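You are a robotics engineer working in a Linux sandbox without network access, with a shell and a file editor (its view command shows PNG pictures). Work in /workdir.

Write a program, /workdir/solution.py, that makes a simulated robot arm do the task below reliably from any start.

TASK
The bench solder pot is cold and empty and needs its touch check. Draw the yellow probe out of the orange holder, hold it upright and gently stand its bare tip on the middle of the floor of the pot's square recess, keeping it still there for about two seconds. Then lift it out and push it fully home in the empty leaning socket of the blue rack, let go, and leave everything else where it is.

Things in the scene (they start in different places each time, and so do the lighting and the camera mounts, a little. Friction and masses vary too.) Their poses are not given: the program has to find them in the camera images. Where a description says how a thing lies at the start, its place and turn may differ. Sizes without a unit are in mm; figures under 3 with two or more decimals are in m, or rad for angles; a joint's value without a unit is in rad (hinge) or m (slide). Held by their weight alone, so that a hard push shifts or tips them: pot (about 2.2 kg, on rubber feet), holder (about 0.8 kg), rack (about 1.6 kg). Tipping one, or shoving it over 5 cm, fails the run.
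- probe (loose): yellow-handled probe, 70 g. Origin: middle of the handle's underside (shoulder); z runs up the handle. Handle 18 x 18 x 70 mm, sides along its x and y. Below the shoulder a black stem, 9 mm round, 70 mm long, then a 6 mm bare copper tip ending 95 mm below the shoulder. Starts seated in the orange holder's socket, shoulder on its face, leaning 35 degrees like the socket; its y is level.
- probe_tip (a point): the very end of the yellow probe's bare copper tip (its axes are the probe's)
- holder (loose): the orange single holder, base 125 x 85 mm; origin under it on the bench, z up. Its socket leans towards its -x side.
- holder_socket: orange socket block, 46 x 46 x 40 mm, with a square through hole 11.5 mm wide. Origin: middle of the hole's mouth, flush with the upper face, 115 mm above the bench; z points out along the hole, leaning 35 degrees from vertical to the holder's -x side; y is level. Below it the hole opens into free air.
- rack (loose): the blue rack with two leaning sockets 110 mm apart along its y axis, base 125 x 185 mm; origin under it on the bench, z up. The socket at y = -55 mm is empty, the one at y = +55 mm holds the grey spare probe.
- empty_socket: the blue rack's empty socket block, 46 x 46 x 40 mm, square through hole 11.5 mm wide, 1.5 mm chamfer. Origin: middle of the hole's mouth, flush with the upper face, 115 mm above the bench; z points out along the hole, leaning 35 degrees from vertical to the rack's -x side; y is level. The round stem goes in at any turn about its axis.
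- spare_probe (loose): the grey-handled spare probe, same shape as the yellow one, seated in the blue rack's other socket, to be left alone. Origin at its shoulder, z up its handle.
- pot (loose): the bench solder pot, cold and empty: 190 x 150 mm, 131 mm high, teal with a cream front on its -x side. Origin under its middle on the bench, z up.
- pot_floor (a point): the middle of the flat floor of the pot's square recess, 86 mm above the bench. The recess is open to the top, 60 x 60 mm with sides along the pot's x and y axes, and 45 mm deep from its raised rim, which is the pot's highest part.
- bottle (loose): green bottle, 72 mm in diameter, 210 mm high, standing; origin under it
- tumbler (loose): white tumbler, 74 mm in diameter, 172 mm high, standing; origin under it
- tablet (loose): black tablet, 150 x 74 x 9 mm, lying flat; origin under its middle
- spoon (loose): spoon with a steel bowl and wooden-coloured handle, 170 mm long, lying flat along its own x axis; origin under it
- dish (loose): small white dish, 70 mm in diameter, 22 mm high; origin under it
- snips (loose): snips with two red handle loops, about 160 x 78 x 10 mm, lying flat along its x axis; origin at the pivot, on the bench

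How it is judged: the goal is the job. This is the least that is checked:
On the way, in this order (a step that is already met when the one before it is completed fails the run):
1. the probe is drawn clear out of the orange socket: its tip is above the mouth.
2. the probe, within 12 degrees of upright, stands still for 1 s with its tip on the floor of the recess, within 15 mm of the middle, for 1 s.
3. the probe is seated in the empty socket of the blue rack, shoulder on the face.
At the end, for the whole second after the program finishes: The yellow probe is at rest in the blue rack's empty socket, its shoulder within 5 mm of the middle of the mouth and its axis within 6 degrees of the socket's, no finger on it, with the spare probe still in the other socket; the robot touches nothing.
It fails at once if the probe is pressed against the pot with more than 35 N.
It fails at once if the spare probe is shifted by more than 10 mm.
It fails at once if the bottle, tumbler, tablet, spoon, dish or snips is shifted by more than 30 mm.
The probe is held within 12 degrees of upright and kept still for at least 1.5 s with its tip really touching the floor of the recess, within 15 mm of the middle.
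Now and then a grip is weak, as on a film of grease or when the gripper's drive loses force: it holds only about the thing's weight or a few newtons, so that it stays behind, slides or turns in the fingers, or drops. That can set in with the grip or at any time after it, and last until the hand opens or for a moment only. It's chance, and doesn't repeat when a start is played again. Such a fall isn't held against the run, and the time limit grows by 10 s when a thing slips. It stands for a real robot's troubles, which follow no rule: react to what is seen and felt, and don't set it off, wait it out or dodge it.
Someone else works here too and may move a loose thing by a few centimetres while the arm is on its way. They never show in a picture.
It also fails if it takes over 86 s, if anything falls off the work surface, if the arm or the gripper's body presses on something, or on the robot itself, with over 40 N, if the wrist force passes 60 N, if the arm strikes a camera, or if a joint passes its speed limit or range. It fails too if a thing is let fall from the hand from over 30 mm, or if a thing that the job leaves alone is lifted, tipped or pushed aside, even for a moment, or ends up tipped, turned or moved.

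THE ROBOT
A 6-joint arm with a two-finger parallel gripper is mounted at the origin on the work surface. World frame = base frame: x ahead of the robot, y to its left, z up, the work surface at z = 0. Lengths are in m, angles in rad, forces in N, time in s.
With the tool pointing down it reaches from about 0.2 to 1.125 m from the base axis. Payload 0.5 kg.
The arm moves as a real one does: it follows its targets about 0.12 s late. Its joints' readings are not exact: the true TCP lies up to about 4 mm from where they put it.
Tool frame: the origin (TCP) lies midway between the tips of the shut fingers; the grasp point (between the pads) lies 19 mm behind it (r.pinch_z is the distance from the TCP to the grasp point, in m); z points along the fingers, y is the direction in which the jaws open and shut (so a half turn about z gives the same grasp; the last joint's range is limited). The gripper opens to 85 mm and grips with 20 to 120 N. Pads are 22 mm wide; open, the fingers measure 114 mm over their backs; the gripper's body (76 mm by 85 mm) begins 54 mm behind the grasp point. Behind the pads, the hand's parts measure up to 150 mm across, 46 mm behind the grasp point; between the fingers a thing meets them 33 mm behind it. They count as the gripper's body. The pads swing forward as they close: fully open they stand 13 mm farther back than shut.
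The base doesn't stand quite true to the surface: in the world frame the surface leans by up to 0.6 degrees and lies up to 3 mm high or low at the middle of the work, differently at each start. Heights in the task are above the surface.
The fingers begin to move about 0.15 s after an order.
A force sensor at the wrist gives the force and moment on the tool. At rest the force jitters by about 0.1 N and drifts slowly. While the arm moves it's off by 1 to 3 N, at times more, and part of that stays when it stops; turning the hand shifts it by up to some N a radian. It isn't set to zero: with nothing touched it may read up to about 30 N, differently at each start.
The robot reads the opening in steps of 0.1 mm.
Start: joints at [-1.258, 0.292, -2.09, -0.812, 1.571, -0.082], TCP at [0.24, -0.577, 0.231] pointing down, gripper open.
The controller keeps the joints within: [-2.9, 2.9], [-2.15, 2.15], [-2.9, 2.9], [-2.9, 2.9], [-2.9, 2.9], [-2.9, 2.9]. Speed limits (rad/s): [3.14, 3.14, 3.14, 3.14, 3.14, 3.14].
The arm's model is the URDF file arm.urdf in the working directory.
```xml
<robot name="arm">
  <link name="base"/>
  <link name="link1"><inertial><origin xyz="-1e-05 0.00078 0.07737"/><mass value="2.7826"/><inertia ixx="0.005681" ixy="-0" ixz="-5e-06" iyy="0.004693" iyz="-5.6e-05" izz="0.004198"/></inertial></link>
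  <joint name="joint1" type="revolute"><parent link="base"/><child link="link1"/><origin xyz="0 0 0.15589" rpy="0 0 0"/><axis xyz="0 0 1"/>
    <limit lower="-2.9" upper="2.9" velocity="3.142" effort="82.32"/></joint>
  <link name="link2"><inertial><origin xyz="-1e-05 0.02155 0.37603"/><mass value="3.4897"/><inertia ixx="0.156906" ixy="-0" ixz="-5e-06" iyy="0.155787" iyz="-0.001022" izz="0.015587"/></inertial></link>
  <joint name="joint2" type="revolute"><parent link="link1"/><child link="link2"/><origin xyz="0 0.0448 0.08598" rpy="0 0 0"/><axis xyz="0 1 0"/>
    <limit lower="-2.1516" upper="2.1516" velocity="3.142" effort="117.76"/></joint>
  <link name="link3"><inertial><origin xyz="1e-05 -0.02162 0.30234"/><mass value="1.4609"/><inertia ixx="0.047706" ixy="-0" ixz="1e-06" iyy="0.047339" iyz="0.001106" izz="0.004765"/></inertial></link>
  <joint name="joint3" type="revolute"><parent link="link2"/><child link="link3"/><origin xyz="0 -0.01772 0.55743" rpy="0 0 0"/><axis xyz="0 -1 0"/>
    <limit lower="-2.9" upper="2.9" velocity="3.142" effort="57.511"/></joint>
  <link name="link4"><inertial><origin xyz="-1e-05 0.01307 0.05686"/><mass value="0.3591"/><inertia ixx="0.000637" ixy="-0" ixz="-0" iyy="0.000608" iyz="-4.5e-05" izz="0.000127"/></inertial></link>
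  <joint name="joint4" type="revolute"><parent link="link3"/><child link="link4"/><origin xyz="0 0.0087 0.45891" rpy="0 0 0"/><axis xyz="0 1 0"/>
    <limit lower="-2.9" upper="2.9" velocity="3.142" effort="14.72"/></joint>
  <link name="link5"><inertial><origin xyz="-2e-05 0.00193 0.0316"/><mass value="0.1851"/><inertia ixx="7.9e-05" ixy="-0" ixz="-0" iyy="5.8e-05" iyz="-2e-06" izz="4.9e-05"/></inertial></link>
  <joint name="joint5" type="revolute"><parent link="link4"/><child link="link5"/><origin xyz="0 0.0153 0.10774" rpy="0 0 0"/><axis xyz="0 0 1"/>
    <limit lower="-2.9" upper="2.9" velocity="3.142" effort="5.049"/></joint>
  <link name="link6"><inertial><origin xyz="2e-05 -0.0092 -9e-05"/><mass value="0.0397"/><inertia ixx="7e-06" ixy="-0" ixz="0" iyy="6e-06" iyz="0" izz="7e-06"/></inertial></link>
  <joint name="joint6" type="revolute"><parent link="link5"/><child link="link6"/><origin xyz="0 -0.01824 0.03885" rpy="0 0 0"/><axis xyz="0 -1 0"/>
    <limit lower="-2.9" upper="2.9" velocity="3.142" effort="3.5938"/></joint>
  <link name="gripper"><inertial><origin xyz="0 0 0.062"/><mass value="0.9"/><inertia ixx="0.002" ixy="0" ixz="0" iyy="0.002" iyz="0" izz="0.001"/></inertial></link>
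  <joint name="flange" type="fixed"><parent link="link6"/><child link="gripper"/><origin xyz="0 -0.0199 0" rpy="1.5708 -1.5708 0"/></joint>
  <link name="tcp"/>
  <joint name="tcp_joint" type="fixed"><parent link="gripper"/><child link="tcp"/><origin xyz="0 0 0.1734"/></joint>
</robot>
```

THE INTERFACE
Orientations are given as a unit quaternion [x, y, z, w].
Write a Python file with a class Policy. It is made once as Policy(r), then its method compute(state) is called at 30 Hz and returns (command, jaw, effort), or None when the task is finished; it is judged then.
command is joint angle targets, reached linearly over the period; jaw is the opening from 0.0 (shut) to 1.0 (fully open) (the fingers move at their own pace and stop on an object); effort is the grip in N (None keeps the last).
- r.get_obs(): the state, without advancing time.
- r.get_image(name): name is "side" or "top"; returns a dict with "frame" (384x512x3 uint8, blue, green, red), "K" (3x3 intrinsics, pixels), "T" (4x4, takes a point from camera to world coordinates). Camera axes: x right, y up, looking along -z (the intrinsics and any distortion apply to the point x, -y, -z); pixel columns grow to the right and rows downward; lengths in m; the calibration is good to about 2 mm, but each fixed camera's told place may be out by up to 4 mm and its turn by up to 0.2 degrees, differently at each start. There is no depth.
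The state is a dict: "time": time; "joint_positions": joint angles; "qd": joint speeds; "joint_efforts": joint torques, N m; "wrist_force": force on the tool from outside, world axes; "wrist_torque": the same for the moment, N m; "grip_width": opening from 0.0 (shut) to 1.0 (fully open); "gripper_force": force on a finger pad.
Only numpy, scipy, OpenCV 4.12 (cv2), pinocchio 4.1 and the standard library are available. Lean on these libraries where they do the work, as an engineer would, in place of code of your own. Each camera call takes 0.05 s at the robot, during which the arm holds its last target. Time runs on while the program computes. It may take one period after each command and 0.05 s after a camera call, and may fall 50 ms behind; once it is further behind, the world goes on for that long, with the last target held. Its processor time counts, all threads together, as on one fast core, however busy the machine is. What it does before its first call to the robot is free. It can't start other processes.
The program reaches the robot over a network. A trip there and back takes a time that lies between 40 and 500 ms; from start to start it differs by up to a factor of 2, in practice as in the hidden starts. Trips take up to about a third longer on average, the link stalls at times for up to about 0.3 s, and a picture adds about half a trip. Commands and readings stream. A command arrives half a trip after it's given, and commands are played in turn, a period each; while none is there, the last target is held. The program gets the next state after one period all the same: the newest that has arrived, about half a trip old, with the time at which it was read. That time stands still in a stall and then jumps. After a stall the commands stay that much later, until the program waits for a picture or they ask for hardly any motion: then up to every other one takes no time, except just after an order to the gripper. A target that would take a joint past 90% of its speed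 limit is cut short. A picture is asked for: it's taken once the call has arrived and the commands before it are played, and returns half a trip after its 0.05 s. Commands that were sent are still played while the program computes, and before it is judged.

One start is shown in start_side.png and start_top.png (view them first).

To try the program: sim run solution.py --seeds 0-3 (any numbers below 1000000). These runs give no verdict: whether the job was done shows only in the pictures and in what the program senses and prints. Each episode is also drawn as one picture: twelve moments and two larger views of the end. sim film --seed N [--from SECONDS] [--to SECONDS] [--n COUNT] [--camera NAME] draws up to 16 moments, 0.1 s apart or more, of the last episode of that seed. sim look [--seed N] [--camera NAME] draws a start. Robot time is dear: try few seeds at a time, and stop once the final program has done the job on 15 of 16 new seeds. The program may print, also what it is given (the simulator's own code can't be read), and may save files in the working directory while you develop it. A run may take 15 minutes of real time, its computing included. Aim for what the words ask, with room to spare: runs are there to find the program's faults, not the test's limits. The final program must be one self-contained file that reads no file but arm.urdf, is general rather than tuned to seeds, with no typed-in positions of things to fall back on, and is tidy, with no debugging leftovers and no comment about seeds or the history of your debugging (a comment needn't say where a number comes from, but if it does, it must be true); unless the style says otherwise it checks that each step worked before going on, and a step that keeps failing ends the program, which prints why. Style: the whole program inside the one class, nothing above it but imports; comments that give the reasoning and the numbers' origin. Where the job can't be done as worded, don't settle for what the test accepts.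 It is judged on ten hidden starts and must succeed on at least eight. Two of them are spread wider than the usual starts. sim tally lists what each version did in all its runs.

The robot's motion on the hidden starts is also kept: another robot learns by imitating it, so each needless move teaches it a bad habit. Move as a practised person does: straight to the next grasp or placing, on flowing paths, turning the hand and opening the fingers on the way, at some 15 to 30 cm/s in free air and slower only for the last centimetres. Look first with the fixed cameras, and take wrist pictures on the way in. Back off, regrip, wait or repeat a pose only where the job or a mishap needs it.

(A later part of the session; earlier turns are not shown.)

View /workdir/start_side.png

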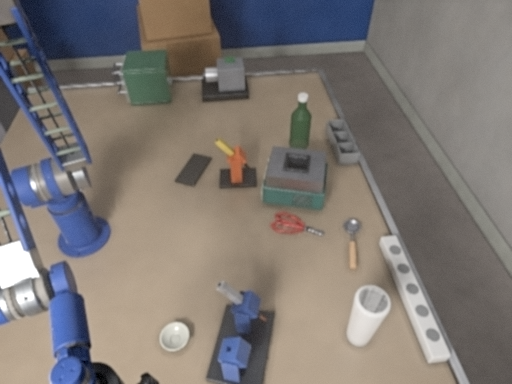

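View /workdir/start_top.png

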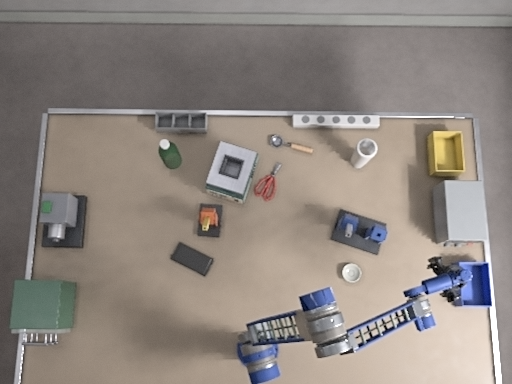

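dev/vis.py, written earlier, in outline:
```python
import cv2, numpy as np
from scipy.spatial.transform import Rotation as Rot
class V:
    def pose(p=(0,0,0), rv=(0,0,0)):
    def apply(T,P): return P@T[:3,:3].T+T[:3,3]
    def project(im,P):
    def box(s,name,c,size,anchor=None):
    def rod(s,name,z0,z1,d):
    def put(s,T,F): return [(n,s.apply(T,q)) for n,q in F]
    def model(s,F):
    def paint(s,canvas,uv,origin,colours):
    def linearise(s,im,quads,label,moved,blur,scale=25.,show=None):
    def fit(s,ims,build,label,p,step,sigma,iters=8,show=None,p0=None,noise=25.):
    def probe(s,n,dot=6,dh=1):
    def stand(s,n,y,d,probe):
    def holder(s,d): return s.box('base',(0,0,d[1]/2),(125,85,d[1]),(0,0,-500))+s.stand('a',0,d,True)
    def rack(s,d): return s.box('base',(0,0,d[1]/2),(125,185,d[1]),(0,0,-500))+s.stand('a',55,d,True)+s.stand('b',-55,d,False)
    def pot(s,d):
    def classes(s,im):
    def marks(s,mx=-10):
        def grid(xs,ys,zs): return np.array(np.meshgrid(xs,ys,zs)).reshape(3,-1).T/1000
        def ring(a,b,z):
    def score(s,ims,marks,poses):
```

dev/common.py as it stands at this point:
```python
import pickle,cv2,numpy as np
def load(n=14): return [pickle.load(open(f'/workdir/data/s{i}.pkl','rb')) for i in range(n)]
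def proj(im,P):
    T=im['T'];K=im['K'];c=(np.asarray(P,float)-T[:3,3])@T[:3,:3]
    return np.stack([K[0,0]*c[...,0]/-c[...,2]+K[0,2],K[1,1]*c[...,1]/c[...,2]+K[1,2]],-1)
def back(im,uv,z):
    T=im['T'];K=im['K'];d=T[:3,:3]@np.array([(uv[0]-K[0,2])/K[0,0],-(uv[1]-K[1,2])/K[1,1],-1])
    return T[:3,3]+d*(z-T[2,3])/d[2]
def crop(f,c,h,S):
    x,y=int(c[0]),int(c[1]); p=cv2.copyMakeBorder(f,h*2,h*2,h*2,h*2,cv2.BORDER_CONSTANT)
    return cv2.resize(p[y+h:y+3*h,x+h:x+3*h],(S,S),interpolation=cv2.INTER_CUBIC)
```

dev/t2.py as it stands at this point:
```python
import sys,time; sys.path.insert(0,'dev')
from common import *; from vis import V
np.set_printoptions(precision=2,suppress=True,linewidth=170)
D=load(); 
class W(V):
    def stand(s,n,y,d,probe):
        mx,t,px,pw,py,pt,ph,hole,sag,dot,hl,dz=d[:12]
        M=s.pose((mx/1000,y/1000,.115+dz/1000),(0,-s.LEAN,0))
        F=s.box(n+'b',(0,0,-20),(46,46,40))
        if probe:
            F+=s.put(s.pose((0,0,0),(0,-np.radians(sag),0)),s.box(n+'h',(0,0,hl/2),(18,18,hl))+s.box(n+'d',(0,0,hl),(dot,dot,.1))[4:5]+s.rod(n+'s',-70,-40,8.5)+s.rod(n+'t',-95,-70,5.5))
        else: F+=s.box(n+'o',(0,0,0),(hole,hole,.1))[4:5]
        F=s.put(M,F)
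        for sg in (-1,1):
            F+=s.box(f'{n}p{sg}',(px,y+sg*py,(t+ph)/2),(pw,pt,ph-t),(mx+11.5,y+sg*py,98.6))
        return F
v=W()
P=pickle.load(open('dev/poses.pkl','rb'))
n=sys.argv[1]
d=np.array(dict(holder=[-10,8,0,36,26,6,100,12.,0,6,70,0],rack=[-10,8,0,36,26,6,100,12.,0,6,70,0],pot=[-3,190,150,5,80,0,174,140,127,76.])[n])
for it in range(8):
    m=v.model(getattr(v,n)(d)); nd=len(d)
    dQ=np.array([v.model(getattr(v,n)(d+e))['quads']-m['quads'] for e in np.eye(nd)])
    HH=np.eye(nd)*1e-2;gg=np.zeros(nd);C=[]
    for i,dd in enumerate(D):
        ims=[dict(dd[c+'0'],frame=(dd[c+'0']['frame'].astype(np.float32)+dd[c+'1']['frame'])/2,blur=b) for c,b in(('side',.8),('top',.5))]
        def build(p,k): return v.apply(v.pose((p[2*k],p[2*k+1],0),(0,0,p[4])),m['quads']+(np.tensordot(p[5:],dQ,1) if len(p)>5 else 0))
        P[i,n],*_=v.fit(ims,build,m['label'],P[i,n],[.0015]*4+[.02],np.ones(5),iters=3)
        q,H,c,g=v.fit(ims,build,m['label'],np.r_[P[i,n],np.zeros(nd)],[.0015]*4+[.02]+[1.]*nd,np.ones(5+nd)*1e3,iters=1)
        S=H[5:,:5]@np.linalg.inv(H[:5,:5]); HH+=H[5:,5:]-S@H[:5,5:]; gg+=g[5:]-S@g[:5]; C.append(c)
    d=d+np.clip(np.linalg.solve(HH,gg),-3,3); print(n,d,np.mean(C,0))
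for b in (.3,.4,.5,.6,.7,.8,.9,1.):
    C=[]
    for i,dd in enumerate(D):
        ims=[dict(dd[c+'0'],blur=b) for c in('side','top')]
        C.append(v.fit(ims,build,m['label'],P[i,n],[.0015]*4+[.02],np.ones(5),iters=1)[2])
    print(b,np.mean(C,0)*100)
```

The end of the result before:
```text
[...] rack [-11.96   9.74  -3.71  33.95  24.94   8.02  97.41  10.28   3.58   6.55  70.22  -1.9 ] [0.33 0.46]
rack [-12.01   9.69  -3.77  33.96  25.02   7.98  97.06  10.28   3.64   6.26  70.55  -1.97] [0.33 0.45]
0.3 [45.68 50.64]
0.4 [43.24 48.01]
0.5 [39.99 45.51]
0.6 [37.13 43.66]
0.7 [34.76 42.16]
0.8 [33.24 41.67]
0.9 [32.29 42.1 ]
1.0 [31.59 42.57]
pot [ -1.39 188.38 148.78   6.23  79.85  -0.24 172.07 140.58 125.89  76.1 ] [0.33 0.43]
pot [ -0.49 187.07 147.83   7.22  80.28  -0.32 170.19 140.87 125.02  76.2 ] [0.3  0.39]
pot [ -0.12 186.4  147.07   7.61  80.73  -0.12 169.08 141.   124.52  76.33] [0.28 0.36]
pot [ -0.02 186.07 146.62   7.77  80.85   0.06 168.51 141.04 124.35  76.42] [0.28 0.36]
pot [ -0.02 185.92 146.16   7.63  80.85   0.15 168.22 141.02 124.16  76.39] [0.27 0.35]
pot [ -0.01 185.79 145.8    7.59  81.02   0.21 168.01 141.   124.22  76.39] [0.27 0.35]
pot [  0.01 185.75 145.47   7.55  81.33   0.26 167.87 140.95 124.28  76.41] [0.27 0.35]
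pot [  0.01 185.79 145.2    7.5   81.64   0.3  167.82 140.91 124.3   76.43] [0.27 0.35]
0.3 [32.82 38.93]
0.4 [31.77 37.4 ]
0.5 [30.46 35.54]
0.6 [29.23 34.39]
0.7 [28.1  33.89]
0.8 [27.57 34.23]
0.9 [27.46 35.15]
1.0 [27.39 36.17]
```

```bash
cd /workdir; python - <<'E'
s=open('dev/t2.py').read()
s=s.replace("s.put(s.pose((0,0,0),(0,-np.radians(sag),0)),","s.put(s.pose((0,0,-.02),(0,-np.radians(sag),0))@s.pose((0,0,.0205)),").replace(".115+dz/1000",".115").replace("[-10,8,0,36,26,6,100,12.,0,6,70,0]","[-11,10,-3,35,25,7,104,11.,3,6,70,0]").replace("('side',.8),('top',.5)","('side',.95),('top',.75)").replace("for b in (.3,.4,.5,.6,.7,.8,.9,1.):","for b in ():").replace("range(8)","range(12)")
open('dev/t3.py','w').write(s)
E
export OMP_NUM_THREADS=1 OPENBLAS_NUM_THREADS=1; for n in holder rack pot; do python dev/t3.py $n | tail -2 > /tmp/$n.txt & done; wait; cat /tmp/{holder,rack,pot}.txt
mkdir -p logs
cat > dev/exp1.py <<'E'
import sys,time,pickle; sys.path.insert(0,'/workdir/dev')
import numpy as np, cv2, pinocchio as pin
from vis import V
class Policy(V):
    def __init__(s,r):
        s.r=r; s.m=pin.buildModelFromUrdf('arm.urdf'); s.d=s.m.createData(); s.f=s.m.getFrameId('tcp')
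        s.log=[]; s.pics=[]; s.jaw=1.; s.eff=50.; s.tag=''; s.gen=s.job()
    def fk(s,q):
        pin.framesForwardKinematics(s.m,s.d,np.array(q)); return s.d.oMf[s.f].homogeneous.copy()
    def ik(s,T,q):
        for _ in range(20):
            C=s.fk(q); e=np.r_[T[:3,3]-C[:3,3],pin.log3(T[:3,:3]@C[:3,:3].T)]
            if np.abs(e).max()<1e-6: break
            J=pin.computeFrameJacobian(s.m,s.d,q,s.f,pin.LOCAL_WORLD_ALIGNED); q=q+np.linalg.solve(J.T@J+1e-6*np.eye(6),J.T@e)
        return q
    def compute(s,st):
        s.st=st
        try: next(s.gen)
        except StopIteration:
            pickle.dump((s.log,s.pics),open('/workdir/logs/e%d.pkl'%time.time_ns(),'wb')); return None
        s.q=s.ik(s.T,s.q); s.log.append(dict(st,tag=s.tag,T=s.T.copy(),Tm=s.fk(st['joint_positions']),q=s.q,jaw=s.jaw))
        return s.q,s.jaw,s.eff
    def look(s):
        ims=[dict(s.r.get_image(c),blur=b) for c,b in(('side',.95),('top',.75))]
        s.pics.append((s.tag,[dict(i) for i in ims],s.T.copy(),s.r.get_obs())); return ims
    def wait(s,n):
        for _ in range(n): yield
    def glide(s,G,via=(),v=.28):
        from scipy.interpolate import BPoly
        c=np.array([s.T[:3,3],*via,G[:3,3]]); u=np.linspace(0,1,100); P=BPoly(c[:,None],[0,1])(u)
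        L=np.r_[0,np.cumsum(np.linalg.norm(np.diff(P,axis=0),axis=1))]; R0=s.T[:3,:3].copy(); w=pin.log3(G[:3,:3]@R0.T)
        n=int(30*max(1.5*L[-1]/v,.5,np.linalg.norm(w)*1.5))
        for i in range(1,n+1):
            x=i/n; x=x*x*(3-2*x); s.T=np.eye(4); s.T[:3,:3]=pin.exp3(w*x)@R0; s.T[:3,3]=[np.interp(x*L[-1],L,P[:,k]) for k in range(3)]; yield
    def push(s,d,v,dist,lim):
        f0=s.st['wrist_force'].copy()
        for i in range(int(dist/v*30)):
            if np.linalg.norm(s.st['wrist_force']-f0)>lim: print(s.tag,'hit',i*v/30); return
            s.T[:3,3]+=d*v/30; yield
    def job(s):
        s.q=np.array(s.st['joint_positions']); s.T=s.fk(s.q); print(s.T.round(2))
        s.tag='start'; ims=s.look(); M=s.marks(-11.5); X={}
        dims=dict(holder=[-11.5,11,-3.5,35,25,7,104,11.],rack=[-11.5,11,-3.5,35,25,7,104,11.],pot=[0,186,146,7.5,81.5,0,168,141,124.3,76.4])
        for im in ims: im['cls']=s.classes(im)
        for n in M:
            p,sc=s.search(ims,M[n]); m=s.model(getattr(s,n)(dims[n]))
            def build(p,k): return s.apply(s.pose((p[2*k],p[2*k+1],0),(0,0,p[4])),m['quads'])
            q,*_=s.fit(ims,build,m['label'],[p[0],p[1],p[0],p[1],p[2]],[.0015]*4+[.02],np.ones(5))
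            X[n]=s.pose(((q[0]+q[2])/2,(q[1]+2*q[3])/3,0),(0,0,q[4])); print(n,q)
        H=X['holder']@s.pose((-.0115,0,.115),(0,-s.LEAN,0)); R=X['rack']@s.pose((-.0115,-.055,.115),(0,-s.LEAN,0))
        Pr=H@s.pose((0,0,-.02),(0,-.062,0))@s.pose((0,0,.0205))
        G=[s.pose((0,0,.027),np.pi*np.array(a)) for a in((1,0,0),(0,1,0))]
        G=min(G,key=lambda g:abs(s.ik(Pr@g,s.ik(s.pose((.5,0,.3))@s.pose((0,0,0),pin.log3(s.T[:3,:3])),s.q))[5]-s.q[5]))
        up=lambda z:s.pose((0,0,z))
        s.tag='go'; s.jaw=.55; A=Pr@up(.065)@G
        yield from s.glide(A,[s.T[:3,3]+(0,0,.05),(Pr@up(.17)@G)[:3,3]]); yield from s.wait(4)
        s.tag='pre'; s.look(); yield from s.wait(5)
        s.tag='down'; yield from s.glide(Pr@G,v=.12); yield from s.wait(10)
        s.tag='at'; s.look(); yield from s.wait(5)
        s.tag='close'
        for j in np.linspace(.55,0.1,45): s.jaw=j; yield
        s.jaw=0.; yield from s.wait(20)
        s.tag='straighten'; yield from s.glide(H@up(.003)@G,v=.1); yield from s.wait(5)
        s.tag='draw'; yield from s.glide(H@up(.11)@G,v=.1); yield from s.wait(4)
        s.tag='drawn'; s.look()
        yaw=np.arctan2(X['pot'][1,3],X['pot'][0,3]); Pp=s.pose(X['pot'][:3,3]+(0,0,.086+.095),(0,0,yaw))
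        s.tag='topot'; A=Pp@up(.06)@G
        yield from s.glide(A,[(H@up(.18)@G)[:3,3],A[:3,3]+(0,0,.05)]); yield from s.wait(4)
        s.tag='abovepot'; s.look()
        s.tag='lower'; yield from s.glide(Pp@up(.012)@G,v=.12); yield from s.wait(10)
        s.tag='touch'; yield from s.push(np.array([0,0,-1.]),.006,.025,3)
        s.tag='hold'; yield from s.wait(30)
        s.tag='torack'; A=R@up(.11)@G
        yield from s.glide(Pp@up(.07)@G,v=.2)
        yield from s.glide(A,[s.T[:3,3]+(0,0,.1),(R@up(.22)@G)[:3,3]]); yield from s.wait(4)
        s.tag='prerack'; s.look(); yield from s.wait(5)
        s.tag='insert'; yield from s.push(-R[:3,2],.012,.03,4); yield from s.wait(15)
        s.tag='in1'; s.look(); yield from s.wait(5)
        s.tag='insert2'; yield from s.push(-R[:3,2],.012,.085,4); yield from s.wait(15)
        s.tag='in2'; s.look()
E
sim run dev/exp1.py --seeds 4; ls logs
```

```text
holder [-11.9   10.33  -3.88  35.8   25.33   4.28 109.71  11.     3.82   5.07  69.84   0.  ] [0.23 0.35]
holder [-11.86  10.35  -3.84  35.77  25.33   4.35 109.56  11.     3.81   5.03  69.9    0.  ] [0.23 0.35]
rack [-12.02  10.68  -3.75  34.23  24.97   6.76  98.41   9.67   3.53   5.17  69.61   0.  ] [0.31 0.41]
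rack [-12.01  10.76  -3.76  34.22  24.99   6.77  98.01   9.68   3.51   5.28  69.7    0.  ] [0.31 0.41]
pot [  0.15 185.18 145.5    7.96  82.16   0.27 167.88 140.96 124.76  76.48] [0.27 0.34]
pot [  0.14 185.15 145.48   7.99  82.14   0.28 167.86 140.91 124.82  76.51] [0.27 0.34]
seed 4: ran (37.28 s, 0.33 s of it while the program computed)
  peaks (forces smoothed over 0.04 s; joint_speed as a share of its limit): {'wrist_N': 10.42, 'joint_speed': 0.33}
  printed:
    [[ 0.38 -0.92 -0.    0.24]
     [-0.92 -0.38  0.   -0.58]
     [-0.   -0.   -1.    0.23]
     [ 0.    0.    0.    1.  ]]
    holder [ 0.54969763  0.40776177  0.5503671   0.4037211  -0.27766552]
    rack [ 0.60038549 -0.27108167  0.59735033 -0.27369745  0.18183365]
    pot [ 0.60696604 -0.01419101  0.60482565 -0.0172287  -0.00209413]
    touch hit 0.011600000000000001
seed 4 drawn, picture: /workdir/pics/film_15_4.png
1 run
e1799214476881396821.pkl
```

View /workdir/pics/film_15_4.png

```bash
cd /workdir; cat > dev/plot.py <<'E'
import sys,glob; sys.path.insert(0,'/workdir/dev')
from common import *
def plot(series,tags,t,fn,W=1900,Hh=230):
    out=[]
    for name,Y in series:
        Y=np.array(Y).reshape(len(t),-1); im=np.full((Hh,W,3),255,np.uint8); lo,hi=Y.min(),Y.max()+1e-9
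        x=(40+(t-t[0])/(t[-1]-t[0])*(W-50)).astype(int)
        for i in range(len(t)):
            if i==0 or tags[i]!=tags[i-1]: cv2.line(im,(x[i],0),(x[i],Hh),(200,200,200)); cv2.putText(im,str(tags[i]),(x[i],24+(i*7%3)*10),0,.4,(0,0,0))
        for g in np.linspace(lo,hi,5): y=int(Hh-8-(g-lo)/(hi-lo)*(Hh-16)); cv2.putText(im,'%.2f'%g,(0,y+4),0,.35,(0,0,0)); cv2.line(im,(40,y),(W,y),(235,235,235))
        for k in range(Y.shape[1]): cv2.polylines(im,[np.c_[x,Hh-8-(Y[:,k]-lo)/(hi-lo)*(Hh-16)].astype(np.int32)],False,[(0,0,255),(0,160,0),(255,0,0),(0,0,0),(200,0,200),(0,200,200)][k],1,cv2.LINE_AA)
        cv2.putText(im,name+'  t=%.1f..%.1f'%(t[0],t[-1]),(60,11),0,.45,(0,0,150)); out.append(im)
    cv2.imwrite(fn,np.vstack(out))
if __name__=='__main__':
    f=sys.argv[1] if len(sys.argv)>1 and sys.argv[1]!='-' else sorted(glob.glob('logs/*.pkl'))[-1]
    log,pics=pickle.load(open(f,'rb'))[:2]
    a,b=(float(x) for x in sys.argv[2:4]) if len(sys.argv)>3 else (0,999)
    log=[l for l in log if a<=l['time']<=b]
    t=np.array([l['time'] for l in log]); g=lambda k:np.array([l[k] for l in log])
    F=g('wrist_force')-log[0]['wrist_force']; R=g('Tm')[:,:3,:3]
    plot([('F world',F),('F tool',np.einsum('ni,nij->nj',F,R)),('M',g('wrist_torque')-log[0]['wrist_torque']),('track err mm',np.clip((g('T')-g('Tm'))[:,:3,3]*1000,-5,5)),('width mm, force',np.c_[g('grip_width')*85,g('gripper_force'),g('jaw')*85]),('pos',g('Tm')[:,:3,3])],g('tag'),t,'pics/plot.png')
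    rows=[]
    for tag,ims,T,st in pics[1:]:
        c=T[:3,3]+T[:3,2]*.05
        rows.append(np.hstack([crop(im['frame'],proj(im,c),h,480) for im,h in zip(ims,(56,40))])); cv2.putText(rows[-1],tag,(5,20),0,.7,(255,255,255),2)
    if len(rows)%2: rows.append(rows[0]*0)
    if rows: cv2.imwrite('pics/looks.png',np.vstack([np.hstack(rows[i:i+2]) for i in range(0,len(rows),2)]))
E
python dev/plot.py
```

View /workdir/pics/plot.png

View /workdir/pics/looks.png

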